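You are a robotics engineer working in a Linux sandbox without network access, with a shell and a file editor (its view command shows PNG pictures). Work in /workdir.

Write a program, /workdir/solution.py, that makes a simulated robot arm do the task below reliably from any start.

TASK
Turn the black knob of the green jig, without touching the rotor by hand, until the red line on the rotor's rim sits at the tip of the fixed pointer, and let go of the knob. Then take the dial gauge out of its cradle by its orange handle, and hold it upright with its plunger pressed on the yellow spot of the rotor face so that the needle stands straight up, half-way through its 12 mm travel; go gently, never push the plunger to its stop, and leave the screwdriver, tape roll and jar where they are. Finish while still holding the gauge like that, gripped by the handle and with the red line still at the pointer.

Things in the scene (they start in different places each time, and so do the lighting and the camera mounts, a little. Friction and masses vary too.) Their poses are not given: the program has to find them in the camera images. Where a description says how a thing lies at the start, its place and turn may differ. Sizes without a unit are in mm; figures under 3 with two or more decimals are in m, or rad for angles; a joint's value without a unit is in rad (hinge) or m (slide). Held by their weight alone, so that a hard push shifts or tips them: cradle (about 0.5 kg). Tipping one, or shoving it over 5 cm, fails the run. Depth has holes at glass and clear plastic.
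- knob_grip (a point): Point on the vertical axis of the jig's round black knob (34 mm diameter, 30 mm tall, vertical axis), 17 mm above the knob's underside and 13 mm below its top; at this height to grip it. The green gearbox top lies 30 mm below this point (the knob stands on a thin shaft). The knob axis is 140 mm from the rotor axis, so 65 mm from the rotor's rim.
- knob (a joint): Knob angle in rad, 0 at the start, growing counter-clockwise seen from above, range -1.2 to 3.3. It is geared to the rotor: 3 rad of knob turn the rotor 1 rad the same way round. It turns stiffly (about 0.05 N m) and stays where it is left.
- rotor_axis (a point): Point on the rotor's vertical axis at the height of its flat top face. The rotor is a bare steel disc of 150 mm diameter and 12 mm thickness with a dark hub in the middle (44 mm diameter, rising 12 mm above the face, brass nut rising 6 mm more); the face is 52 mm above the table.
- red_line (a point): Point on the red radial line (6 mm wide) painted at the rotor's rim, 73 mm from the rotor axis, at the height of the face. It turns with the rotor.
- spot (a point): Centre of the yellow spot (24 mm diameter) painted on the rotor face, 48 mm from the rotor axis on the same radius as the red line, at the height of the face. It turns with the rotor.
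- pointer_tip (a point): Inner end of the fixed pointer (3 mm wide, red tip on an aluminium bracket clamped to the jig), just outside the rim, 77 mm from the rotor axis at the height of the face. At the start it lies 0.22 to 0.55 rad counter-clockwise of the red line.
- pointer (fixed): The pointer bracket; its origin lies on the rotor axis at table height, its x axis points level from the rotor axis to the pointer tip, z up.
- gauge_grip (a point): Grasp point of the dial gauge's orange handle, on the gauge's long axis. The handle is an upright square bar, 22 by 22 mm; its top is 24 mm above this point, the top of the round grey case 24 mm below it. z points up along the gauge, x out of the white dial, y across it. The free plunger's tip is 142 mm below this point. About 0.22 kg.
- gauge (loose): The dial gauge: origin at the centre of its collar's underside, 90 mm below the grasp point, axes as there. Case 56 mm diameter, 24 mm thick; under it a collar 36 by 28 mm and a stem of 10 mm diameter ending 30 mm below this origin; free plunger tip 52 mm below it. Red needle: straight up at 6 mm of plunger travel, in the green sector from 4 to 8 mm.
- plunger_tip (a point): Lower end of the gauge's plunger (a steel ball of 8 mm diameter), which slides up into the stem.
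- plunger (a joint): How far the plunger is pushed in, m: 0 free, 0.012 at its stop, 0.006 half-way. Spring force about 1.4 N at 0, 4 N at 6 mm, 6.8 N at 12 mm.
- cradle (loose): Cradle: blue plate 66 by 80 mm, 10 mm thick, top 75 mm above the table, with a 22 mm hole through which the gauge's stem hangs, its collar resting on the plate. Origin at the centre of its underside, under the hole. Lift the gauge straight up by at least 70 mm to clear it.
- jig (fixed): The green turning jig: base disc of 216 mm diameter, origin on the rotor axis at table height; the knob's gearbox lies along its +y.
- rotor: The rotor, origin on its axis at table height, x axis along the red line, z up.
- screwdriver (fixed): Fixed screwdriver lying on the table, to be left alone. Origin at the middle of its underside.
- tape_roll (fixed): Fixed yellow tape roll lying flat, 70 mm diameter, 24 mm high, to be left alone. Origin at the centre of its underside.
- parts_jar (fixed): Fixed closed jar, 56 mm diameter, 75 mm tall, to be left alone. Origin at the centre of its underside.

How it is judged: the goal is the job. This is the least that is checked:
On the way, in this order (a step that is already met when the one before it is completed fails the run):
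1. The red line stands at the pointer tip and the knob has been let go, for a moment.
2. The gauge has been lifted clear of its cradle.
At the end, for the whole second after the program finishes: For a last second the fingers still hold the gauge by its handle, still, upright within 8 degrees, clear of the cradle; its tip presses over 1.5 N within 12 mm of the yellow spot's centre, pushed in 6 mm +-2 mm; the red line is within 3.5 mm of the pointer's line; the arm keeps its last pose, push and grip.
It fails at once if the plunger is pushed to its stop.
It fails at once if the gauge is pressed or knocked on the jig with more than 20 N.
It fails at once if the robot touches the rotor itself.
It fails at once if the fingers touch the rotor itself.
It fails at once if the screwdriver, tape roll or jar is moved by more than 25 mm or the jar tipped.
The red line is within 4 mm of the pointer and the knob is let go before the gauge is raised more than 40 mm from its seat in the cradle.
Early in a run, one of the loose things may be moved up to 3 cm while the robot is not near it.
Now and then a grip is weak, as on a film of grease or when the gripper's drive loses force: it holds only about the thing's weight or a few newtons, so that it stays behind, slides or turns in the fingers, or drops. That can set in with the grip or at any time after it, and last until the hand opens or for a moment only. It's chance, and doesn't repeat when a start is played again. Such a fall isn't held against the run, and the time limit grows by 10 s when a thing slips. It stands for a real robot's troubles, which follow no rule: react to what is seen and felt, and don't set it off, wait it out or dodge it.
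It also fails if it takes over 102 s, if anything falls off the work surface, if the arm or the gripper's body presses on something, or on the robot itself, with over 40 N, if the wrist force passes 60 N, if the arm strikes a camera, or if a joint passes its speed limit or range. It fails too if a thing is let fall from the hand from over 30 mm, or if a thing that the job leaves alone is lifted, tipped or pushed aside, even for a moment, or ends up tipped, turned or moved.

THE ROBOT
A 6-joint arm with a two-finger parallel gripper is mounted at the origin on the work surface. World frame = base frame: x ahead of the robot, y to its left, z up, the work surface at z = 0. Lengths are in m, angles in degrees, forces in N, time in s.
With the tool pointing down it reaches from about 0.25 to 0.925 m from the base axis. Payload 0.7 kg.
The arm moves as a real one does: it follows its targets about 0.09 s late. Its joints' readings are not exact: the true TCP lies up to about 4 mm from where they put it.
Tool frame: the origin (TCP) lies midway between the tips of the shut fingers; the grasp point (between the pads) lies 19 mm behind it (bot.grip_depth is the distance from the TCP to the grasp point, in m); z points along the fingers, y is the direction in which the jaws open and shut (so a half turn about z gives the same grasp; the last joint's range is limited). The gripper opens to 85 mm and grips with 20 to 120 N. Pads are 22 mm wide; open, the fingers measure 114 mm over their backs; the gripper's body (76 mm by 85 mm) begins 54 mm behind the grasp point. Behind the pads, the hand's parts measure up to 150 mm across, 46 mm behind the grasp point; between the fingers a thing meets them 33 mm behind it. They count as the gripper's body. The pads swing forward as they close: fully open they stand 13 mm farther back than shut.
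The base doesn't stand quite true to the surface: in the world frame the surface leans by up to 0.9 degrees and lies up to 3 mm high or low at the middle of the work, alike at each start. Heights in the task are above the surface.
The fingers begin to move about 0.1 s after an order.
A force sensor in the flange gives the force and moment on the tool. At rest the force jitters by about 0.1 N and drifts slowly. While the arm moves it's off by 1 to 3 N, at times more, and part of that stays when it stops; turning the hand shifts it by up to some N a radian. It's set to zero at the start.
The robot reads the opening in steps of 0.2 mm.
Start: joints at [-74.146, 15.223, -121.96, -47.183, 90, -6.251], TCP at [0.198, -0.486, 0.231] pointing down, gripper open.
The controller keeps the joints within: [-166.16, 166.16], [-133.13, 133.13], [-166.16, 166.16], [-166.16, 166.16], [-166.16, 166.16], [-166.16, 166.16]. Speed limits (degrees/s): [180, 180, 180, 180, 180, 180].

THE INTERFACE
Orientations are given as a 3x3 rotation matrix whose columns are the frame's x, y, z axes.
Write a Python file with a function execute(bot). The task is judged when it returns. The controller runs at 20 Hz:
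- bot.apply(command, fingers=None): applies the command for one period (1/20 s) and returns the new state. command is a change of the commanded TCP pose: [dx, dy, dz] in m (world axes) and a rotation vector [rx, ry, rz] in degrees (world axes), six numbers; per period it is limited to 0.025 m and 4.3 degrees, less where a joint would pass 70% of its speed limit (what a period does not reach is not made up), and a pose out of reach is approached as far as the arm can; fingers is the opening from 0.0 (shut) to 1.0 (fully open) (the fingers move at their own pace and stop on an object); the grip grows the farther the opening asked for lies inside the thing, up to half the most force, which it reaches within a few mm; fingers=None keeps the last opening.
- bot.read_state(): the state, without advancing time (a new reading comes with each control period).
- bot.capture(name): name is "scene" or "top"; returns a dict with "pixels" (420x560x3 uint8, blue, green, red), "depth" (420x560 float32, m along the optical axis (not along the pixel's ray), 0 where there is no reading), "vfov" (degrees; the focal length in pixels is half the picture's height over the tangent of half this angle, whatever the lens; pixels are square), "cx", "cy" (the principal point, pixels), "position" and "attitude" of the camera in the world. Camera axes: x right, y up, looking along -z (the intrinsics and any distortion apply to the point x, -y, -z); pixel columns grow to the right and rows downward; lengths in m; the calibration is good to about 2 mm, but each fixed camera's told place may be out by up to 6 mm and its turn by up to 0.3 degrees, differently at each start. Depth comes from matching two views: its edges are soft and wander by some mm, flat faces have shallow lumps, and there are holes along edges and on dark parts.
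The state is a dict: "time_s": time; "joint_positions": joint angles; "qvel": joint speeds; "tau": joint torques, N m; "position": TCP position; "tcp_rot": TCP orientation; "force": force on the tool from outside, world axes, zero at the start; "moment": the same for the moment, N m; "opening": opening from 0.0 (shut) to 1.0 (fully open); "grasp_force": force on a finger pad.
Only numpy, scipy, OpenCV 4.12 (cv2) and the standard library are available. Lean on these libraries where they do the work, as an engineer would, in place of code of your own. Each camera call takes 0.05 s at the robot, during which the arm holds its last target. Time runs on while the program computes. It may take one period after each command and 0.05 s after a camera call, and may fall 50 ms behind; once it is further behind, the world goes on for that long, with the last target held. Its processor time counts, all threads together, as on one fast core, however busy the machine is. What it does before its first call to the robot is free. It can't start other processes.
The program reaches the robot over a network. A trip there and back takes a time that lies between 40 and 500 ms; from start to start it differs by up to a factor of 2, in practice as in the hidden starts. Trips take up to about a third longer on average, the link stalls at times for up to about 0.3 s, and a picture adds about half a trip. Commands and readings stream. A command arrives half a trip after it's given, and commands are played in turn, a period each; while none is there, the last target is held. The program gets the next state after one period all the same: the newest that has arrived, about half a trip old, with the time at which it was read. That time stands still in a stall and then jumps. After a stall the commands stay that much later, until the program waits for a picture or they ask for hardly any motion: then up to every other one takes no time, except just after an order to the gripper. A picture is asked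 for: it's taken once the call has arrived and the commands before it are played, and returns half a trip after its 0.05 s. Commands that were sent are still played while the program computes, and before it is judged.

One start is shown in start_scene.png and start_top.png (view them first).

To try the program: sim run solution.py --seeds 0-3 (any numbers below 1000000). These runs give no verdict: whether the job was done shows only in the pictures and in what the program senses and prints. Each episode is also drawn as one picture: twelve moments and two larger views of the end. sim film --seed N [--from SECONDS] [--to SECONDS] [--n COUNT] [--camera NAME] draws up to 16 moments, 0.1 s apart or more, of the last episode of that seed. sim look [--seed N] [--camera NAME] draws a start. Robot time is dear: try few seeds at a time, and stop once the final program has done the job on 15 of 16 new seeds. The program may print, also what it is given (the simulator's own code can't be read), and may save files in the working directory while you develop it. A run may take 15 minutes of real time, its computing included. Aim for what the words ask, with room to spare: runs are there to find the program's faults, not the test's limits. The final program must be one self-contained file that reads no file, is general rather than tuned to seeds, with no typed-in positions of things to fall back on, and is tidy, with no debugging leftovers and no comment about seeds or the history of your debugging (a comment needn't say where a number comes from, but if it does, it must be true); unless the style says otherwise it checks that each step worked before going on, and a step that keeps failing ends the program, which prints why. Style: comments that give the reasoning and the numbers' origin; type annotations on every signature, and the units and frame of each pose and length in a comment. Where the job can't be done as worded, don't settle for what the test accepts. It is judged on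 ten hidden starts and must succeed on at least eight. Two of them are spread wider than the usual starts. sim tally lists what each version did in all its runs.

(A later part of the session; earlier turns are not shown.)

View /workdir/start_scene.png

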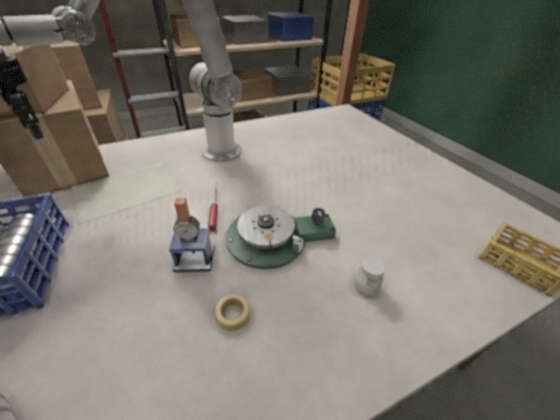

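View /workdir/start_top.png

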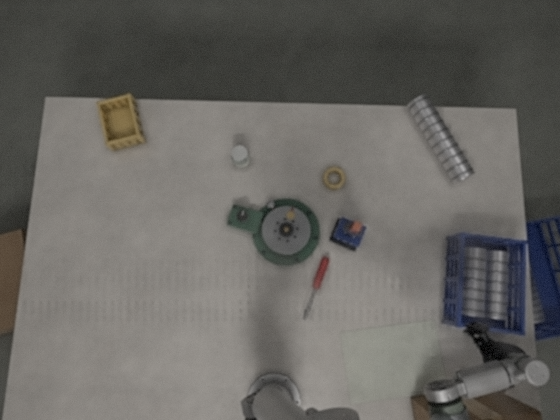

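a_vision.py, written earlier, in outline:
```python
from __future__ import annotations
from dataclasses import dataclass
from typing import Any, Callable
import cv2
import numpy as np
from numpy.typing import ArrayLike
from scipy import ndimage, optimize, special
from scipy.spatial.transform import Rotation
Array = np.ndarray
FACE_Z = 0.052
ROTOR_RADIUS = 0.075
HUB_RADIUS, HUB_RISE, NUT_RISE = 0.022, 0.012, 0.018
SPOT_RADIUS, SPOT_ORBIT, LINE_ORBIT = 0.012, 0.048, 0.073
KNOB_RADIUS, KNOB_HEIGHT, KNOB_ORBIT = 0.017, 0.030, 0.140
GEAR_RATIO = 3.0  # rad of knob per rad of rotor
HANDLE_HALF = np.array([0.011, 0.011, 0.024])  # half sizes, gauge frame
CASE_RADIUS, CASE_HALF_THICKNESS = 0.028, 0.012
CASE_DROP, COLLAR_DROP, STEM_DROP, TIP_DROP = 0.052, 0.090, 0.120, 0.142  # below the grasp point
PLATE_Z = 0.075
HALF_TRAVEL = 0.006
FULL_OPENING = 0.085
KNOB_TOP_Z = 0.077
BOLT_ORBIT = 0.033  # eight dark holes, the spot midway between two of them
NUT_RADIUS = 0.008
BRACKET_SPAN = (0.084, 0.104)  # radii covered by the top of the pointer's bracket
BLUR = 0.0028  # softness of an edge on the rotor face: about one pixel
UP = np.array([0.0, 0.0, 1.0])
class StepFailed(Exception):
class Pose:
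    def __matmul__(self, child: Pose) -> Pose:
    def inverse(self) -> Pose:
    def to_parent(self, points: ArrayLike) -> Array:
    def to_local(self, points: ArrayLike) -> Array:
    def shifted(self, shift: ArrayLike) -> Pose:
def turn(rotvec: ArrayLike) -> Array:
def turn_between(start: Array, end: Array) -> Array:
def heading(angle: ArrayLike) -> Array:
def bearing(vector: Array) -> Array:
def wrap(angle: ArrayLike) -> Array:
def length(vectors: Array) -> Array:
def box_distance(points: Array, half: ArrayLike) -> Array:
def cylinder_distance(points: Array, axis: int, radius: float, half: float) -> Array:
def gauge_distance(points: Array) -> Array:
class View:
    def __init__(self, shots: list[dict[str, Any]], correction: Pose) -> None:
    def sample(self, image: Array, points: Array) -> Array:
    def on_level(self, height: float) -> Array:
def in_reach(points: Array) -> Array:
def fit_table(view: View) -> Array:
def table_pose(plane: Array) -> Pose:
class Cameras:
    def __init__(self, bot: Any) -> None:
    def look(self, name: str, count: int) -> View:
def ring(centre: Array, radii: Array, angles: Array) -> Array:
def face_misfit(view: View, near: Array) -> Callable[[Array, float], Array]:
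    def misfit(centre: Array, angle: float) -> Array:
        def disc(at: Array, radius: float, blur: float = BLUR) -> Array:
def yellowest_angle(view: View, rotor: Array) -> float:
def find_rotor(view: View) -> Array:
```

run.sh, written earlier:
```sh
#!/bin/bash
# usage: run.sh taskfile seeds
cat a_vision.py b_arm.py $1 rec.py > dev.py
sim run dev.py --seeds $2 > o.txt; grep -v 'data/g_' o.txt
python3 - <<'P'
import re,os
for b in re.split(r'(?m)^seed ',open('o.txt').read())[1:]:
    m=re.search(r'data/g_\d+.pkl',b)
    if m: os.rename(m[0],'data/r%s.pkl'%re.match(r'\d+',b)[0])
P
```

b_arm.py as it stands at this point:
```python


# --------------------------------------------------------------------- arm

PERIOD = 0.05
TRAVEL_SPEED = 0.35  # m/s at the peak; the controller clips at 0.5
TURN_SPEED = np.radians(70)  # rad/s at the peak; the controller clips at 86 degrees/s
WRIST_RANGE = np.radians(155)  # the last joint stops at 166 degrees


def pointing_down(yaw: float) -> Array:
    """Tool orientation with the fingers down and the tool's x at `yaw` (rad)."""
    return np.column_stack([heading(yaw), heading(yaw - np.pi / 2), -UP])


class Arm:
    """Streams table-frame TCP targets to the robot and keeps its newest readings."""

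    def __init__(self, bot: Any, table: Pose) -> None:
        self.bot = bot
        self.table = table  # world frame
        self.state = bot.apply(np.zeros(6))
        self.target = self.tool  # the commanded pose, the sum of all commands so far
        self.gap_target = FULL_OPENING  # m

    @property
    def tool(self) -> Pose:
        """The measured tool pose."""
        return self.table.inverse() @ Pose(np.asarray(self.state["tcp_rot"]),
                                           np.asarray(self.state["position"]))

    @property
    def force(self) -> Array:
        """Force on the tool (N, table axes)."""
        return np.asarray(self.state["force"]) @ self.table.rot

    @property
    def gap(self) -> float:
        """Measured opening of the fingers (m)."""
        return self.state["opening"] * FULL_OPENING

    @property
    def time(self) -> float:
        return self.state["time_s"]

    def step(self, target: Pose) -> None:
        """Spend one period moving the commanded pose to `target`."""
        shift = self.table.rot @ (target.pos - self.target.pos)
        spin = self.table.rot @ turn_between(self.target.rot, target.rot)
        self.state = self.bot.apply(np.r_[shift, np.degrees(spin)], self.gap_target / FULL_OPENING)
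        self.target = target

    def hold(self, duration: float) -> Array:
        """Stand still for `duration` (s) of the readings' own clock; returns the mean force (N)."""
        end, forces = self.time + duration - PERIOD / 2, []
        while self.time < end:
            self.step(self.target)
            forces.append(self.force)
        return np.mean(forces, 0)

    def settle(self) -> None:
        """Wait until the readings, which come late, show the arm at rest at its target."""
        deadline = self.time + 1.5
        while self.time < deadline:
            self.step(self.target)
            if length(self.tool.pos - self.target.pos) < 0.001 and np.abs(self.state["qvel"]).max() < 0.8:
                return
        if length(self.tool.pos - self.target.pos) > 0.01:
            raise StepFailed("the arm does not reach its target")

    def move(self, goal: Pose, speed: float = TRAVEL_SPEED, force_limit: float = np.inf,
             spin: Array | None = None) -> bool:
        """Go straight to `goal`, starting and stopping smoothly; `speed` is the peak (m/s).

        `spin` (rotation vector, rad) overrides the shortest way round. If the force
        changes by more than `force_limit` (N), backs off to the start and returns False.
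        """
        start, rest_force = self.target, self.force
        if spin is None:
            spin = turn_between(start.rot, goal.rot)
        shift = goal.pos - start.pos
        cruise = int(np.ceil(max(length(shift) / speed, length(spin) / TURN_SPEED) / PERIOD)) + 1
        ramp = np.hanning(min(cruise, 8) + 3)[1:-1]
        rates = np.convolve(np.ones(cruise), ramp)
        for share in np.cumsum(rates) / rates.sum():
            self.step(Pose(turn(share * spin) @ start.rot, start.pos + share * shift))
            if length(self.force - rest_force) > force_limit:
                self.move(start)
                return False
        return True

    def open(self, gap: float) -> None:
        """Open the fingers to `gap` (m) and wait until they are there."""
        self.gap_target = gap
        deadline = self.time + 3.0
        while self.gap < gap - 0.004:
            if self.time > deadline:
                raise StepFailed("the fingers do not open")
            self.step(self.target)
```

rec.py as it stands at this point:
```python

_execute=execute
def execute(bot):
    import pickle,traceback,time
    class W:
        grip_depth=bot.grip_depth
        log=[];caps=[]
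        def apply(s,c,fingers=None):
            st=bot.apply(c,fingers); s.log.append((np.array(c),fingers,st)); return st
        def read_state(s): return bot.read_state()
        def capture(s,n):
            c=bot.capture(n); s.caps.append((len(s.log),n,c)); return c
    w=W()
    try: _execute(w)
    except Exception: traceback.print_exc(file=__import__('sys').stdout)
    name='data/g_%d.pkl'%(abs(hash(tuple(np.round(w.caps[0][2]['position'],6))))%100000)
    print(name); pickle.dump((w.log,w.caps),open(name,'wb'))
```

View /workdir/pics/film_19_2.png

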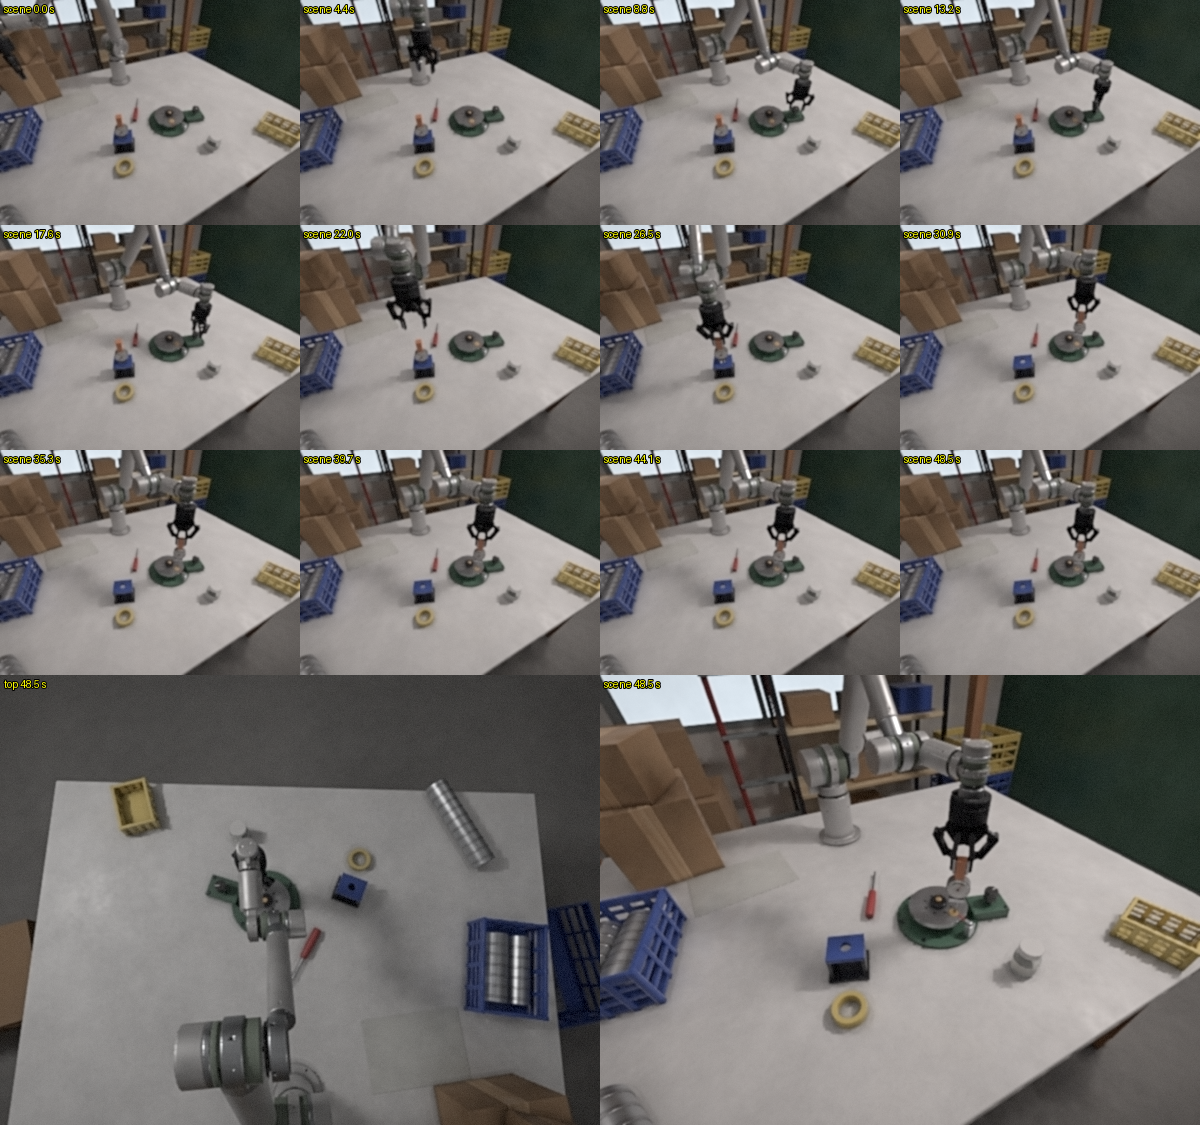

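```bash
cd /workdir; rm -f data/g_*; python3 - <<'E'
s=open('b_arm.py').read()
i=s.index('    def move('); j=s.index('    def open(')
s=s[:i]+'''    def move(self, goal: Pose, speed: float = TRAVEL_SPEED, force_limit: float = np.inf) -> bool:
        """Go to `goal`, starting and stopping smoothly; `speed` is the peak (m/s).

        The path swings about the base, so it never cuts through the unreachable middle.
        If the force changes by over `force_limit` (N), backs off to the start and returns False.
        """
        start, rest_force = self.target, self.force
        swing = wrap(bearing(goal.pos) - bearing(start.pos)) * UP
        unswung = Pose(turn(-swing), np.zeros(3)) @ goal
        shift, spin = unswung.pos - start.pos, turn_between(start.rot, unswung.rot)
        arc = length(swing) * max(length(start.pos[:2]), length(goal.pos[:2]))
        duration = max(np.hypot(length(shift), arc) / speed, length(spin + swing) / TURN_SPEED)
        for share in smooth_shares(duration):
            self.step(Pose(turn(share * swing), np.zeros(3))
                      @ Pose(turn(share * spin) @ start.rot, start.pos + share * shift))
            if length(self.force - rest_force) > force_limit:
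                self.move(start)
                return False
        return True

'''+s[j:]
s=s.replace('''class Arm:''','''def smooth_shares(duration: float) -> Array:
    """Share of a path done after each period: `duration` (s) at full speed, plus gentle ramps."""
    cruise = int(duration / PERIOD) + 1
    rates = np.convolve(np.ones(cruise), np.hanning(min(cruise, 8) + 4)[1:-1])
    return np.cumsum(rates) / rates.sum()


class Arm:''').replace('TRAVEL_SPEED = 0.35','TRAVEL_SPEED = 0.4')
s=s.replace("WRIST_RANGE = np.radians(155)  # the last joint stops at 166 degrees\n","TRAVEL_Z = 0.24  # m; TCP height that clears the tallest thing, the seated gauge, by 50 mm\n")
s=s.replace('''    def open(''','''    def travel(self, goal: Pose) -> None:
        """Rise, then cross to the place above `goal` at a height that clears everything."""
        if self.target.pos[2] < TRAVEL_Z - 0.015:
            self.move(Pose(self.target.rot, np.r_[self.target.pos[:2], TRAVEL_Z]))
        self.move(Pose(goal.rot, np.r_[goal.pos[:2], TRAVEL_Z]))

    def open(''')
open('b_arm.py','w').write(s)
s=open('rec.py').read()
s=s[:s.index("    name=")]+'''    import os
    name='data/g_%d.pkl'%(abs(hash(tuple(np.round(w.caps[0][2]['position'],6))))%100000)
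    os.makedirs(name,exist_ok=True); print(name); pickle.dump((w.log,DBG),open(name+'/log','wb'))
    for i,c in enumerate(w.caps): pickle.dump(c,open(name+'/c%03d'%i,'wb'))
'''
open('rec.py','w').write('\nDBG=[]\n'+s)
s=open('run.sh').read()
s=s.replace("import re,os","import re,os,shutil").replace("    if m: os.rename(m[0],'data/r%s.pkl'%re.match(r'\\d+',b)[0])","    if m: d='data/r%s'%re.match(r'\\d+',b)[0]; shutil.rmtree(d,ignore_errors=True); os.rename(m[0],d)")
open('run.sh','w').write(s)
E
cat > c_knob.py <<'E'


# -------------------------------------------------------- turning the knob

KNOB_GAP = 0.058  # m; 12 mm to spare on each side, and the fingers' backs miss the rotor
KNOB_GRIP_DEPTH = 0.022  # m of TCP below the knob's top; the fingertips stay above the rotor's face
FIRM_GRIP = 0.008  # m the opening is ordered inside a thing to get the full grip force


def give_way(arm: Arm, rest_force: Array, directions: Array, dead_band: float) -> Array:
    """Shift (m) for one period that eases the push along the rows of `directions`.

    The arm is about 8 N/mm stiff and its readings come up to 0.4 s late, so the gain
    is set to undo a push in about 0.4 s; `dead_band` (N) hides the sensor's own error.
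    """
    push = (arm.force - rest_force) @ directions.T @ directions
    size = max(length(push), dead_band)
    return push / size * min(0.0003 * (size - dead_band), 0.008) * PERIOD


def centre_on_knob(arm: Arm) -> None:
    """Close lightly on the knob, giving way along the jaws until it lies midway between them."""
    arm.settle()
    rest_force, jaws = arm.hold(0.15), arm.target.rot[:, 1:2].T
    light_gap = 2 * KNOB_RADIUS - 0.001
    deadline, last_time, calm = arm.time + 8.0, -np.inf, 0
    while calm < 4:
        if arm.time > deadline:
            raise StepFailed("the fingers do not come to rest on the knob")
        pushed = length((arm.force - rest_force) @ jaws.T) > 5.0
        if not pushed and arm.time > last_time:  # never close blind while the link stalls
            arm.gap_target = max(arm.gap_target - 0.014 * PERIOD, light_gap)
        last_time = arm.time
        arm.step(arm.target.shifted(give_way(arm, rest_force, jaws, 1.0)))
        calm = calm + 1 if not pushed and arm.gap < light_gap + 0.0012 else 0
    # The arm flexes under the push, so it is the measured pose that lies on the knob's axis.
    arm.step(arm.target.shifted((arm.tool.pos - arm.target.pos) @ jaws.T @ jaws))


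def twist(arm: Arm, angle: float, rest_force: Array) -> None:
    """Turn the hand by `angle` (rad) about the vertical, giving way to the knob's fixed axis."""
    start = arm.target.rot
    # The extra periods at the end let the push die away, or it would roll the knob on release.
    for share in np.r_[smooth_shares(abs(angle) / np.radians(50)), np.ones(10)]:
        arm.step(Pose(turn(share * angle * UP) @ start,
                      arm.target.pos + give_way(arm, rest_force, np.eye(3), 3.5)))
E
cat > x2.py <<'E'
def execute(bot):
    np.set_printoptions(suppress=True,precision=1,linewidth=170)
    cams=Cameras(bot); T,S=cams.start_views.values(); rotor=cams.rotor
    knob=find_knob([T,S],rotor); ptr=find_pointer(T,rotor,knob); red=find_red_line(T,rotor)
    arm=Arm(bot,cams.table); print('t',arm.time,np.degrees(ptr-red),np.degrees(find_red_line(S,rotor)-red)); home=arm.target
    def p(tag): print(tag,round(arm.time,2),'tgt',(arm.target.pos-ref)*1000,'err',(arm.tool.pos-arm.target.pos)*1000,'F',arm.force,'M',arm.state['moment']*100,'gap',round(arm.gap_target*1000,1),round(arm.gap*1000,1),round(arm.state['grasp_force'],1))
    ref=knob
    amount=3*wrap(ptr-red); yaw=bearing(knob)-amount/2
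    arm.gap_target=.058; R=pointing_down(yaw+np.pi/2)
    arm.travel(Pose(R,knob))
    arm.move(Pose(R,knob+.01*UP))
    arm.move(Pose(R,knob-.022*UP),.05); centre_on_knob(arm); p('c1')
    arm.gap_target=KNOB_GAP; arm.hold(.25); arm.move(Pose(pointing_down(yaw),arm.target.pos)); arm.settle(); F0=arm.force; centre_on_knob(arm); p('c2')
    off=(arm.tool.pos-knob)*[1,1,0]
    arm.gap_target=.026; arm.hold(.4); p('g'); twist(arm,amount,F0); p('end')
    def chk(*ns):
        for n in ns:
            r=find_red_line(cams.look(n,2),rotor); print(n,r and np.degrees(ptr-r))
    chk('scene')
    arm.open(.058); p('open'); arm.travel(home); chk('scene','top')
    g=find_seated_gauge([cams.look('top',1),cams.look('scene',2)]); ref=g.pos+off; yaw=bearing(g.rot[:,0]); R=pointing_down(yaw)
    arm.travel(Pose(R,ref)); arm.move(Pose(R,ref-.015*UP),.08); arm.settle(); p('at')
    for k in range(30):
        arm.gap_target=max(arm.gap_target-.002,.01); arm.step(arm.target)
    p('closed')
    def snap(F=None): shots=[bot.capture('scene') for _ in range(3)]; DBG.append((len(bot.caps),arm.tool.rot,arm.tool.pos-off,F,spot))
    spot=rotor+SPOT_ORBIT*heading(ptr)
    arm.move(arm.target.shifted(.085*UP),.1); arm.settle(); p('up'); snap()
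    ref=spot+off+(TIP_DROP-.015)*UP
    R=pointing_down(bearing(S.pose.pos-spot))
    arm.move(Pose(R,np.r_[ref[:2],arm.target.pos[2]]),.25); arm.move(Pose(R,ref+.006*UP),.1); arm.settle(); F0=arm.hold(.3); p('hover')
    snap()
    for k in range(7):
        arm.move(arm.target.shifted(-.002*UP),.01); arm.hold(.3); F=arm.hold(.3)-F0; print((arm.tool.pos-ref)[2].round(4),F.round(2).tolist())
        if F[2]>.7: snap(F)
        if F[2]>4.2: break
    p('done')
E
cat c_knob.py x2.py > x.py; ./run.sh x.py 0,3,12
```

```text
seed 0: ran (54.92 s, 0.3 s of it while the program computed)
  peaks (forces smoothed over 0.04 s; joint_speed as a share of its limit): {'wrist_N': 28.4, 'joint_speed': 0.38}
  printed:
    t 2.9667 48.98036147177554 0.18966634778361996
    c1 13.42 tgt [ -4.    4.4 -22. ] err [0.6 0.5 0.1] F [-11.8  -6.2  10.4] M [16.5 96.8 14.7] gap 33.0 33.4 13.5
    c2 19.18 tgt [ -5.8   2.8 -22. ] err [ 0.4 -0.4  1. ] F [ 0.9 -5.  -4.5] M [-97.8 -51.8   5.2] gap 33.0 33.6 4.6
    g 19.57 tgt [ -5.8   2.8 -22. ] err [ 0.5 -0.4  1.3] F [-2.5 -6.7  3.4] M [-138.7   25.3    4.8] gap 26.0 31.7 62.5
    end 23.46 tgt [ -6.5  -2.5 -24.1] err [0.6 5.8 3.4] F [-3.8 -2.5 -2.4] M [149.8  11.7  10.1] gap 26.0 31.7 61.8
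    scene -1.0778587228515324
    open 24.42 tgt [ -6.5  -2.5 -24.1] err [0.9 1.4 2.4] F [ -4.7 -13.8   0.5] M [-47.6  15.5  13.3] gap 58.0 57.8 0.0
    scene -0.16741512645496448
    top 0.4036940496832872
    at 34.41 tgt [  0.   0. -15.] err [ 0.1 -0.3  0.4] F [-3.9 -0.5  0.2] M [-1.9 14.5  2.6] gap 58.0 58.0 0.0
    closed 35.91 tgt [  0.   0. -15.] err [ 0.2 -0.3  0.5] F [-5.  -0.8  2.3] M [ 3.1 27.2  0.6] gap 10.0 21.1 58.7
    up 37.47 tgt [ 0.  0. 70.] err [0.1 0.2 0.6] F [-4.2 -0.3 -3.1] M [-3.3 15.4  1.3] gap 10.0 21.1 58.9
    hover 41.64 tgt [0. 0. 6.] err [ 0.2 -0.3  0.4] F [-2.6  0.4 -2.3] M [2.3 8.8 1.5] gap 10.0 21.1 58.9
    0.0045 [-0.41, -0.03, 0.11]
    0.0025 [-0.79, -0.24, -0.44]
    0.0004 [-0.72, -0.35, -0.14]
    -0.0013 [-0.17, -0.32, 1.83]
    -0.0035 [-0.25, -0.37, 3.36]
    -0.0054 [-0.4, -0.11, 4.02]
    -0.0075 [-0.22, -0.62, 3.8]
    done 52.81 tgt [ 0.  0. -8.] err [ 0.1 -0.3  0.5] F [-2.7 -0.1  1.4] M [-0.7  5.7  0.5] gap 10.0 21.1 59.4
seed 3: ran (52.56 s, 0.32 s of it while the program computed)
  peaks (forces smoothed over 0.04 s; joint_speed as a share of its limit): {'wrist_N': 28.07, 'joint_speed': 0.38}
  printed:
    t 3.075 39.094479312779704 2.6149032456919077
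    c1 11.83 tgt [ -3.7   1.9 -22. ] err [-0.7 -1.3 -0.4] F [-5.  -5.4  5.4] M [-68.6  48.2   3.5] gap 33.0 33.4 15.3
    c2 17.08 tgt [ -2.9   3.4 -22. ] err [ 0.2 -0.1  1.1] F [-0.2  3.7  0.3] M [ 54.2 -13.1   4.9] gap 33.0 33.4 15.0
    g 17.48 tgt [ -2.9   3.4 -22. ] err [ 0.3 -0.1  1.3] F [-6.6  2.  10.1] M [ 19.8 101.3   3.2] gap 26.0 31.9 60.5
    end 20.78 tgt [ -3.2   4.2 -20.9] err [ 0.4 -0.6  0.3] F [ 1.7  1.4 -2.9] M [ 76.9 -80.7  -1.7] gap 26.0 31.9 59.8
    scene -3.646944373712012
    open 21.79 tgt [ -3.2   4.2 -20.9] err [-0.1 -0.9 -0.1] F [-1.9 -1.9 -0.4] M [-3.8  2.2  0.9] gap 58.0 57.5 0.0
    scene -3.768372179907218
    top -1.1049099781437068
    at 30.97 tgt [  0.   0. -15.] err [ 0.1 -0.3  0.4] F [-1.7  0.   0.5] M [0.2 1.8 0.3] gap 58.0 58.0 0.0
    closed 32.46 tgt [  0.   0. -15.] err [ 0.3 -0.3  0.5] F [-3.   0.8  3.2] M [23.9 24.5  1.4] gap 10.0 21.4 58.3
    up 34.07 tgt [ 0.  0. 70.] err [ 0.  -0.   0.5] F [-1.7 -0.1 -3.3] M [0.6 4.2 0.7] gap 10.0 21.1 59.0
    hover 38.3 tgt [0. 0. 6.] err [ 0.2 -0.5  0.6] F [-1.1 -0.2 -1.9] M [ 0.3  2.3 -0. ] gap 10.0 21.1 59.0
    0.0044 [0.13, -0.38, 0.53]
    0.0025 [0.42, 0.01, -0.04]
    0.0006 [0.37, -0.77, 1.0]
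    -0.0015 [0.3, 0.32, 2.41]
    -0.0034 [0.61, 0.07, 2.9]
    -0.0055 [1.26, 0.66, 3.88]
    -0.0075 [0.95, 0.15, 5.07]
    done 50.37 tgt [ 0.  0. -8.] err [ 0.2 -0.4  0.5] F [-0.2  0.7  3. ] M [14.5 -6.3 -0.7] gap 10.0 21.1 59.5
seed 12: ran (49.78 s, 0.38 s of it while the program computed)
  peaks (forces smoothed over 0.04 s; joint_speed as a share of its limit): {'wrist_N': 23.25, 'joint_speed': 0.38}
  printed:
    t 2.0917 36.89476238125801 -0.7569980816065086
    c1 12.14 tgt [ -4.7   1.4 -22. ] err [-0.6 -1.8 -1.1] F [-0.4 -2.3  7.6] M [-35.3  71.9  -6.8] gap 33.0 33.4 16.6
    c2 18.28 tgt [ -5.5  -1.3 -22. ] err [-0.4  0.1  1.2] F [ 2.2 -4.7 -1.2] M [-75.6 -46.5   0.9] gap 33.0 33.4 15.7
    g 18.69 tgt [ -5.5  -1.3 -22. ] err [-0.4  0.1  1.3] F [-0.  -7.3  7.5] M [-113.    -1.9   -0.4] gap 26.0 32.2 61.1
    end 21.89 tgt [ -5.4  -2.4 -21.4] err [-0.2  0.6  0.8] F [ 4.8  4.6 -8. ] M [ 80.9 -28.9  -6.4] gap 26.0 32.2 60.1
    scene -0.15086159712134162
    open 22.61 tgt [ -5.4  -2.4 -21.4] err [0.1 0.2 1.2] F [ 1.9 -0.6 -0. ] M [ 0.6  8.  -1.3] gap 58.0 56.4 0.0
    scene 0.011039483415487706
    top 0.10839334422580696
    at 31.25 tgt [  0.   0. -15.] err [ 0.1 -0.2  0.3] F [ 0.5 -1.1  0.7] M [ 7.7  1.4 -3.1] gap 58.0 58.0 0.0
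    closed 32.75 tgt [  0.   0. -15.] err [ 0.2 -0.4  0.5] F [-0.1 -0.8  3.6] M [27.5 16.7 -3.8] gap 10.0 21.1 58.4
    up 34.35 tgt [ 0.  0. 70.] err [0.3 0.3 0.6] F [ 0.2 -0.7 -2.7] M [ 3.2  3.1 -1.2] gap 10.0 21.1 58.6
    hover 39.0 tgt [0. 0. 6.] err [ 0.1 -0.3  0.4] F [-0.7 -0.5 -1.8] M [ 2.8 -3.9 -1.1] gap 10.0 21.1 58.7
    0.0045 [-0.61, -0.1, -0.01]
    0.0024 [0.39, 0.28, 0.56]
    0.0005 [-0.6, 0.14, 0.86]
    -0.0013 [0.61, 0.23, 1.76]
    -0.0036 [-0.06, -0.37, 2.99]
    -0.0054 [-0.21, 0.35, 4.49]
    done 47.89 tgt [ 0.  0. -6.] err [ 0.1 -0.2  0.6] F [-0.9  0.1  2.5] M [ 3.2 -6.4 -0. ] gap 10.0 21.1 59.2
seed 0 drawn, picture: /workdir/pics/film_22_0.png
seed 3 drawn, picture: /workdir/pics/film_22_3.png
seed 12 drawn, picture: /workdir/pics/film_22_12.png
3 run
```

```bash
cd /workdir; cat > d.py <<'E'
import pickle,glob,sys
from a_vision import *
np.set_printoptions(suppress=True,precision=1,linewidth=170)
def loadrun(i):
    log,dbg=pickle.load(open(f'data/r{i}/log','rb')); caps=[pickle.load(open(f,'rb')) for f in sorted(glob.glob(f'data/r{i}/c*'))]
    class B:
        k=0
        def capture(s,n): s.k+=1; return caps[s.k-1][2]
    return log,dbg,caps,Cameras(B())
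if __name__=='__main__':
    log=pickle.load(open(f'data/r{sys.argv[1]}/log','rb'))[0]; t0,t1,n=map(float,sys.argv[2:5])
    tg=log[0][2]['position']+np.cumsum([l[0][:3] for l in log],0); ref=None
    for k,(c,f,s) in enumerate(log):
        if t0<s['time_s']<t1 and k%n==0:
            if ref is None: ref=tg[k]
            print('%.2f'%s['time_s'],(tg[k]-ref)*1e3,(s['position']-ref)*1e3,'F',s['force'],'M',s['moment']*10,'tilt',np.degrees(s['tcp_rot'][:2,2])*10,'yaw %.0f'%np.degrees(bearing(s['tcp_rot'][:,0])),'%.1f %.1f %.0f'%((f or 1)*85,s['opening']*85,s['grasp_force']))
E
python3 d.py 0 8 25 4
cat > t2.py <<'E'
from d import *
rows=[]
for i in (0,3,12):
    log,dbg,caps,c=loadrun(i); row=[]
    for n,R,p,F,spot in dbg:
        v=View([x[2] for x in caps[n-3:n]],c.corrections['scene']); tool=Pose(R,p)
        g=tool@Pose(np.diag([1.,-1,-1]),np.array([0,0,-.015]))
        P=v.points[v.solid]; l=g.to_local(P); t=tool.to_local(P)
        P=P[(length(l[:,:2])<.045)&(l[:,2]>-.115)&(l[:,2]<.024)&((t[:,2]>.005)|is_orange(v)[v.solid])]
        h,s=fit_gauge(P,g,g.rot[:,1:2].T)
        print(i,len(P),s,'case',(g.to_local(h.to_parent([0,0,-CASE_DROP]))+[0,0,CASE_DROP])*1e3,'pitch',np.degrees(turn_between(g.rot,h.rot)@g.rot[:,1]).round(1),'tip',(h.to_parent([0,0,-TIP_DROP])-spot)@g.rot*1e3,F)
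        Z,Y=np.mgrid[.035:-.11:-.0004,-.04:.04:.0004]
        im=v.sample(v.pixels,h.to_parent(np.dstack([Y*0+.013,Y,Z-CASE_DROP])))*1.3; im[87,::8]=im[::8,100]=(255,0,0); row.append(im)
    rows.append(np.hstack(row+[row[0]*0]*(8-len(row))))
cv2.imwrite('pics/a.png',np.vstack(rows).clip(0,255).astype(np.uint8))
E
python3 t2.py
```

View /workdir/pics/a.png

```text
8.17 [0. 0. 0.] [-0.1 -0.3  3.7] F [-9.5 -8.3  0.1] M [-2.9  3.1  1.2] tilt [3.4 2.2] yaw 42 58.0 58.0 0
8.37 [ 0.  0. -0.] [-0.1 -0.2  0.3] F [-9.1 -8.9  0.4] M [-3.   3.2  1.1] tilt [3.4 2.3] yaw 42 58.0 58.0 0
8.57 [ 0.  0. -0.] [-0.  -0.2  0.4] F [-9.  -8.2  0.7] M [-2.9  3.2  1.2] tilt [3.6 2.5] yaw 42 57.3 58.0 0
8.77 [ 0.  0. -0.] [ 0.  -0.2  0.4] F [-9.  -8.4  0.4] M [-2.9  3.1  1.1] tilt [3.6 2.5] yaw 42 54.5 57.8 0
8.97 [ 0.  0. -0.] [-0.  -0.2  0.4] F [-9.4 -8.6  0.8] M [-2.8  3.3  1.1] tilt [3.6 2.5] yaw 42 51.7 55.0 0
9.16 [ 0.  0. -0.] [-0.  -0.2  0.4] F [-9.2 -8.4  0.6] M [-2.9  3.3  1.3] tilt [3.6 2.5] yaw 42 48.9 52.4 0
9.38 [ 0.  0. -0.] [ 0.  -0.2  0.4] F [-9.  -8.3  0.8] M [-2.8  3.1  1.2] tilt [3.6 2.5] yaw 42 46.1 49.1 0
9.57 [ 0.  0. -0.] [ 0.  -0.2  0.4] F [-9.1 -8.5  0.7] M [-2.9  3.1  1.3] tilt [3.6 2.5] yaw 42 44.0 46.5 0
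9.78 [-0.1  0.1 -0. ] [-0.3  0.6  0.5] F [-15.3  -5.7   6.6] M [ 3.7 15.3  1.7] tilt [3.1 3.9] yaw 42 41.2 44.2 3
9.96 [-0.3  0.3 -0. ] [-0.6  1.5  0.5] F [-18.4  -4.3   9.9] M [ 7.3 21.1  1.9] tilt [2.9 4.7] yaw 42 40.5 42.3 5
10.17 [-0.6  0.7 -0. ] [-0.9  2.3  0.6] F [-16.8  -3.7   9.9] M [ 6.9 18.9  1.6] tilt [3.  5.2] yaw 42 40.5 40.6 4
10.37 [-0.9  1.  -0. ] [-0.9  2.3  0.6] F [-15.7  -3.9   8.1] M [ 6.7 16.5  1.5] tilt [3.  5.2] yaw 42 40.5 40.6 4
10.57 [-1.1  1.3 -0. ] [-1.   2.4  0.5] F [-12.4  -4.9   5.1] M [ 4.7 10.2  1.1] tilt [3.2 5.1] yaw 42 40.5 40.6 3
10.78 [-1.3  1.4 -0. ] [-1.1  2.4  0.5] F [-12.   -4.4   5.4] M [4.9 9.7 1. ] tilt [3.3 5.2] yaw 42 37.7 40.6 3
10.97 [-1.5  1.7 -0. ] [-1.5  3.1  0.5] F [-15.5  -2.5   7.8] M [ 8.1 16.9  1.3] tilt [3.2 5.3] yaw 42 36.3 38.5 4
11.17 [-1.9  2.1 -0. ] [-2.2  4.   0.4] F [-16.6  -3.1   8.2] M [ 8.3 17.4  1.3] tilt [3.  5.5] yaw 42 36.3 36.4 4
11.37 [-2.2  2.4 -0. ] [-2.2  4.   0.4] F [-16.3  -3.1   8.2] M [ 8.3 16.9  1.4] tilt [3.1 5.5] yaw 42 36.3 36.4 4
11.57 [-2.5  2.7 -0. ] [-2.3  4.1  0.3] F [-12.8  -3.8   5.1] M [ 6.2 10.5  1. ] tilt [3.2 5.4] yaw 42 36.3 36.4 3
11.77 [-2.6  2.9 -0. ] [-2.3  4.1  0.3] F [-12.4  -4.    5.1] M [6.2 9.9 1. ] tilt [3.3 5.5] yaw 42 36.3 36.4 3
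11.97 [-2.8  3.1 -0. ] [-2.4  4.   0.3] F [-9.7 -4.3  2.6] M [5.8 5.6 0.7] tilt [3.5 5. ] yaw 42 35.6 36.4 2
12.18 [-2.9  3.2 -0. ] [-2.6  3.8  0.1] F [-9.4 -3.7  2.5] M [6.5 4.8 0.5] tilt [3.5 4.1] yaw 42 33.0 36.4 2
12.37 [-3.2  3.5 -0. ] [-3.3  4.8  0. ] F [-17.   -0.4  10.6] M [11.8 19.2  1.4] tilt [3.3 4.3] yaw 42 33.0 33.8 5
12.57 [-3.5  3.9 -0. ] [-3.3  4.9  0. ] F [-16.4  -3.   11.8] M [ 7.3 18.3  1.2] tilt [3.4 4.2] yaw 42 33.0 33.4 14
12.76 [-3.8  4.2 -0. ] [-3.4  4.9  0. ] F [-14.6  -4.9  11.9] M [ 3.9 14.8  1.3] tilt [3.5 4.1] yaw 42 33.0 33.4 14
12.97 [-4.   4.4 -0. ] [-3.4  4.9  0.1] F [-13.5  -4.5  11. ] M [ 4.4 13.2  1.5] tilt [3.8 4.3] yaw 42 33.0 33.4 14
13.17 [-4.2  4.6 -0. ] [-3.4  4.9  0.1] F [-12.6  -5.3  10.9] M [ 2.7 11.2  1.4] tilt [4. 4.] yaw 42 33.0 33.4 13
13.38 [-4.3  4.8 -0. ] [-3.4  4.9  0.1] F [-11.6  -6.2  10.2] M [1.7 9.9 1.6] tilt [4.2 3.8] yaw 42 33.0 33.4 13
13.57 [-4.   4.4 -0. ] [-3.4  4.9  0.1] F [-11.5  -6.6   9.9] M [1.4 9.2 1.5] tilt [4.3 3.7] yaw 42 58.0 33.4 13
13.78 [-4.   4.4 -0. ] [-4.   4.1 -0.7] F [-8.3 -8.7 -0.7] M [-3.1  2.8  1. ] tilt [3.7 2.1] yaw 42 58.0 43.9 0
13.97 [-4.   4.4 -0. ] [-4.2  4.1 -0.8] F [-9.2 -7.9  0.6] M [-2.7  2.9  1.1] tilt [3.5 2. ] yaw 42 58.0 58.0 0
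14.17 [-4.   4.4 -0. ] [-4.4  4.  -0.9] F [-8.8 -7.3  1.1] M [-2.8  3.1  1.1] tilt [2.9 1.8] yaw 39 58.0 58.0 0
14.38 [-4.   4.4 -0. ] [-4.4  4.  -0.9] F [-8.6 -7.5  0.6] M [-2.2  3.1  0.9] tilt [2.9 1.8] yaw 27 58.0 58.0 0
14.57 [-4.   4.4 -0. ] [-4.4  4.  -0.9] F [-8.1 -5.5  0.4] M [-1.8  2.9  0.8] tilt [2.9 1.8] yaw 13 58.0 58.0 0
14.78 [-4.   4.4 -0. ] [-4.4  4.  -1. ] F [-6.9 -3.1  1.2] M [-0.9  2.5  0.6] tilt [2.9 1.8] yaw -1 58.0 58.0 0
14.97 [-4.   4.4 -0. ] [-4.6  3.9 -1.1] F [-7.2 -1.8  0.7] M [-0.7  2.3  0.5] tilt [2.6 1.6] yaw -14 58.0 58.0 0
15.17 [-4.   4.4 -0. ] [-4.6  3.8 -1.1] F [-6.2  0.5  0.2] M [-0.3  1.9  0.4] tilt [2.4 1.3] yaw -28 58.0 58.0 0
15.38 [-4.   4.4 -0. ] [-4.7  3.8 -1.2] F [-2.9 -1.1  0.1] M [-0.3  1.3  0.1] tilt [2.2 1.1] yaw -41 58.0 58.0 0
15.57 [-4.   4.4 -0. ] [-4.8  3.7 -1.3] F [-2.5 -0.8  0.3] M [-0.1  0.8  0. ] tilt [2.1 1. ] yaw -47 58.0 58.0 0
15.76 [-4.   4.4 -0. ] [-4.9  3.6 -1.4] F [-1.2  0.7 -0.1] M [0.1 0.4 0. ] tilt [1.8 0.8] yaw -48 58.0 58.0 0
15.97 [-4.   4.4 -0. ] [-4.6  3.7 -0.5] F [-2.3  1.1 -0.4] M [0.4 0.8 0.1] tilt [2.4 1. ] yaw -48 58.0 58.0 0
16.18 [-4.   4.4 -0. ] [-4.5  3.7 -0.1] F [-2.7  0.8 -0.2] M [0.3 0.9 0.3] tilt [2.7 1.1] yaw -48 58.0 58.0 0
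16.38 [-4.   4.4 -0. ] [-4.6  3.7 -0.1] F [-3.2  0.4 -0.5] M [0.2 1.  0.3] tilt [2.6 1. ] yaw -48 55.9 58.0 0
16.57 [-4.   4.4 -0. ] [-4.6  3.7 -0.1] F [-2.6  1.  -0.3] M [0.2 1.  0.1] tilt [2.5 1. ] yaw -48 53.8 56.6 0
16.77 [-4.   4.4 -0. ] [-4.2  3.9  0.2] F [-2.8  0.6 -0.5] M [0.2 1.1 0.2] tilt [3.  1.2] yaw -48 51.0 54.5 0
16.97 [-4.   4.4 -0. ] [-4.   3.9  0.4] F [-2.8  0.  -0.8] M [0.1 0.9 0.1] tilt [3.3 1.3] yaw -48 48.2 51.9 0
17.18 [-4.   4.4 -0. ] [-3.9  4.   0.4] F [-2.6  0.3 -0.5] M [0.  0.9 0.1] tilt [3.3 1.3] yaw -48 45.4 49.1 0
17.38 [-4.   4.4 -0. ] [-3.9  4.   0.4] F [-2.5 -0.  -0.6] M [-0.   0.9  0.2] tilt [3.3 1.3] yaw -48 42.6 46.3 0
17.57 [-4.   4.4 -0. ] [-3.9  4.   0.4] F [-3.  -0.3 -0.7] M [-0.1  1.   0. ] tilt [3.3 1.3] yaw -48 39.8 43.5 0
17.77 [-4.   4.4 -0. ] [-3.9  4.   0.4] F [-3.2 -0.2 -0.8] M [-0.1  1.1  0. ] tilt [3.3 1.3] yaw -48 37.0 40.6 0
17.98 [-4.   4.4 -0. ] [-4.   3.9  0.4] F [-6.  -1.4  1.9] M [-3.1  6.5  0. ] tilt [3.3 1.2] yaw -48 34.2 37.8 1
18.17 [-4.4  4.  -0. ] [-4.5  3.2  0.5] F [-18.8  -9.7  10.9] M [-19.6  32.2  -0.5] tilt [ 2.1 -0.4] yaw -48 33.5 35.2 9
18.37 [-5.4  3.1 -0.1] [-4.8  2.6  0.7] F [-22.6 -15.   12. ] M [-28.6  39.5  -0.4] tilt [ 1.5 -1.9] yaw -48 33.5 33.8 12
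18.57 [-6.3  2.3 -0.1] [-5.1  2.5  0.8] F [-12.3 -10.7   6.8] M [-20.7  19.7   0.3] tilt [ 1.4 -2. ] yaw -48 33.5 33.6 7
18.77 [-6.8  1.9 -0.1] [-5.3  2.4  0.9] F [-5.8 -7.5  0.2] M [-14.5   6.6   0.6] tilt [ 2.6 -1.5] yaw -48 33.5 33.6 5
18.97 [-7.   1.7 -0.1] [-5.4  2.4  0.9] F [-1.3 -5.8 -3. ] M [-11.2  -1.4   0.4] tilt [ 3.5 -1.1] yaw -48 33.0 33.6 5
19.18 [-5.8  2.8 -0.1] [-5.4  2.3  0.9] F [ 1.  -5.  -4.5] M [-9.8 -5.2  0.5] tilt [ 3.9 -1. ] yaw -48 33.0 33.6 5
19.38 [-5.8  2.8 -0.1] [-5.4  2.3  1. ] F [ 1.3 -5.1 -4.9] M [-9.8 -5.8  0.5] tilt [ 4.  -0.9] yaw -48 26.0 33.4 13
19.57 [-5.8  2.8 -0.1] [-5.3  2.3  1.2] F [-2.5 -6.7  3.3] M [-13.9   2.5   0.5] tilt [ 4.2 -0.9] yaw -48 26.0 31.7 62
19.77 [-5.8  2.5  0.1] [-5.3  2.4  1.2] F [-2.9 -6.8  3.5] M [-13.9   2.5   0.4] tilt [ 4.2 -0.9] yaw -48 26.0 31.7 62
19.98 [-5.8  2.2  0.2] [-5.3  2.4  1.2] F [-2.9 -7.2  3.6] M [-13.6   2.2  -0.5] tilt [ 4.2 -0.9] yaw -47 26.0 31.7 62
20.17 [-5.8  2.   0.3] [-5.3  2.4  1.2] F [-1.6 -6.4  2.3] M [-11.   -1.6  -0.5] tilt [ 4.2 -0.8] yaw -42 26.0 31.7 62
20.38 [-5.7  1.8  0.4] [-5.3  2.4  1.2] F [ 1.1 -3.8 -0.5] M [-5.9 -7.7 -0.4] tilt [ 4.3 -0.7] yaw -32 26.0 31.7 62
20.57 [-5.6  1.7  0.4] [-5.2  2.5  1.3] F [ 0.9 -1.6 -2.7] M [ -1.1 -10.   -0.2] tilt [ 4.4 -0.6] yaw -22 26.0 31.7 62
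20.77 [-5.6  1.7  0.3] [-5.2  2.6  1.3] F [ 0.1 -0.9 -5.5] M [  0.7 -12.1  -0. ] tilt [ 4.4 -0.3] yaw -12 26.0 31.7 62
20.97 [-5.5  1.6  0.1] [-5.2  2.7  1.3] F [ 1.7 -2.3 -6.9] M [  1.9 -13.3   0.1] tilt [ 4.4 -0. ] yaw -2 26.0 31.7 61
21.17 [-5.3  1.5 -0.2] [-5.2  2.8  1.3] F [ 1.5 -1.7 -6.9] M [  2.6 -13.8   0.2] tilt [4.4 0.3] yaw 8 26.0 31.7 61
21.38 [-5.2  1.4 -0.4] [-5.3  3.   1.3] F [ 0.2 -2.3 -8.1] M [  2.9 -13.8   0.3] tilt [4.4 0.6] yaw 18 26.0 31.7 61
21.56 [-5.1  1.3 -0.7] [-5.3  3.1  1.3] F [ -0.8  -3.2 -10. ] M [  2.6 -13.    0.4] tilt [4.3 0.8] yaw 27 26.0 31.7 61
21.77 [-5.   1.1 -1.1] [-5.3  3.2  1.3] F [-1.  -3.6 -8.6] M [  2.7 -10.9   0.5] tilt [4.2 1.1] yaw 38 26.0 31.7 61
21.97 [-4.9  0.9 -1.4] [-5.4  3.3  1.3] F [-3.9 -5.1 -7.7] M [ 2.  -7.9  0.7] tilt [4.1 1.3] yaw 47 26.0 31.7 61
22.17 [-5.   0.6 -1.6] [-5.5  3.4  1.3] F [-4.7 -7.2 -7.2] M [ 0.6 -4.5  0.8] tilt [4.  1.6] yaw 57 26.0 31.7 61
22.38 [-5.1  0.2 -1.9] [-5.5  3.5  1.3] F [-6.5 -7.9 -5.1] M [-0.7  0.6  0.7] tilt [3.8 1.8] yaw 68 26.0 31.7 61
22.57 [-5.3 -0.2 -2.1] [-5.6  3.5  1.3] F [ -9.1 -11.6  -2.7] M [-3.1  6.4  0.7] tilt [3.7 2. ] yaw 77 26.0 31.7 62
22.77 [-5.6 -0.8 -2.2] [-5.7  3.6  1.3] F [-12.2 -13.6  -0.1] M [-5.5 13.9  0.8] tilt [3.6 2.1] yaw 87 26.0 31.7 62
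22.98 [-6.1 -1.5 -2.2] [-5.8  3.5  1.2] F [-11.  -14.1   0.9] M [-5.5 12.5  0.9] tilt [3.8 2.3] yaw 96 26.0 31.7 62
23.16 [-6.4 -2.2 -2.1] [-5.9  3.5  1.3] F [ -7.2 -10.5  -0.8] M [0.3 6.8 0.9] tilt [4.8 3.4] yaw 99 26.0 31.7 62
23.37 [-6.5 -2.4 -2.1] [-5.9  3.4  1.3] F [-4.4 -3.2 -2. ] M [13.5  2.5  1. ] tilt [5.4 5.8] yaw 100 26.0 31.7 62
24.06 [-6.5 -2.5 -2.2] [-6.   3.3  1.3] F [-3.3 -2.4 -3.3] M [15.5  0.1  1. ] tilt [5.7 6.2] yaw 100 58.0 31.7 62
24.06 [-6.5 -2.5 -2.2] [-6.   3.3  1.3] F [-3.3 -2.4 -3.3] M [15.5  0.1  1. ] tilt [5.7 6.2] yaw 100 58.0 31.7 62
24.47 [-6.5 -2.5 -1.9] [-5.7 -1.6  0.1] F [ -5.3 -13.7   0.1] M [-4.6  1.7  1.4] tilt [4.5 3.5] yaw 99 58.0 58.0 0
24.66 [-6.6 -2.5 18. ] [-5.9 -2.5 -0.3] F [ -4.9 -12.3   0.1] M [-4.3  1.8  1.3] tilt [4.  3.1] yaw 99 58.0 58.0 0
24.87 [-6.9 -2.7 82. ] [-6.  -2.7 -0.5] F [ -5.2 -12.7  -0. ] M [-4.3  1.9  1.3] tilt [3.8 3.1] yaw 99 58.0 58.0 0
0 810 810.0 case [-0.4 -3.5 -0.9] pitch -0.4 tip [ 185.3 -314.7   55.9] None
0 484 484.0 case [ 1.6 -1.1 -1.3] pitch -0.2 tip [ 2.4 -1.2  5.2] None
0 481 481.0 case [ 1.5 -0.8 -1. ] pitch -0.1 tip [ 2.2 -0.8 -2.3] [-0.2 -0.3  1.8]
0 478 478.0 case [ 1.4 -0.8 -1. ] pitch -0.2 tip [ 2.1 -1.1 -4.6] [-0.3 -0.4  3.4]
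0 483 483.0 case [ 1.4 -0.2 -0.9] pitch -0.1 tip [ 2.  -0.3 -6.3] [-0.4 -0.1  4. ]
0 477 477.0 case [ 1.5 -0.5 -1. ] pitch -0.1 tip [ 2.2 -0.6 -8.4] [-0.2 -0.6  3.8]
3 712 712.0 case [-0.9  0.2 -0.9] pitch -0.2 tip [ -20.  -359.5   55.2] None
3 399 399.0 case [ 0.2  0.2 -2.5] pitch -0.3 tip [ 1.3 -0.   4.1] None
3 407 407.0 case [ 0.4 -0.1 -2. ] pitch -0.2 tip [ 1.1 -0.  -1.4] [ 0.4 -0.8  1. ]
3 404 404.0 case [ 0.4  0.4 -2.1] pitch 0.1 tip [ 0.6  0.2 -3.7] [0.3 0.3 2.4]
3 402 401.0 case [ 0.1  0.6 -1.9] pitch 0.1 tip [ 0.6  0.4 -5.3] [0.6 0.1 2.9]
3 399 398.0 case [ 0.1  0.1 -1.7] pitch 0.0 tip [ 0.6 -0.1 -7.2] [1.3 0.7 3.9]
3 396 396.0 case [ 0.1  0.9 -2.1] pitch -0.1 tip [ 0.8  0.6 -9.6] [1.  0.2 5.1]
12 810 809.0 case [-0.7 -2.6 -1.3] pitch -0.5 tip [  13.4 -524.7   55.3] None
12 413 398.0 case [ 4.8 -2.4 -2.5] pitch -0.1 tip [ 5.4 -2.5  3.9] None
12 399 394.0 case [ 4.9 -2.5 -2.7] pitch -0.1 tip [ 5.5 -2.7 -2.2] [-0.6  0.1  0.9]
12 398 390.0 case [ 4.6 -2.4 -2.9] pitch 0.4 tip [ 4.6 -2.4 -4.2] [0.6 0.2 1.8]
12 398 395.0 case [ 4.7 -2.5 -2.6] pitch 0.2 tip [ 4.8 -2.8 -6.2] [-0.1 -0.4  3. ]
12 395 391.0 case [ 4.4 -2.4 -2.5] pitch 0.3 tip [ 4.4 -2.5 -7.9] [-0.2  0.4  4.5]
```

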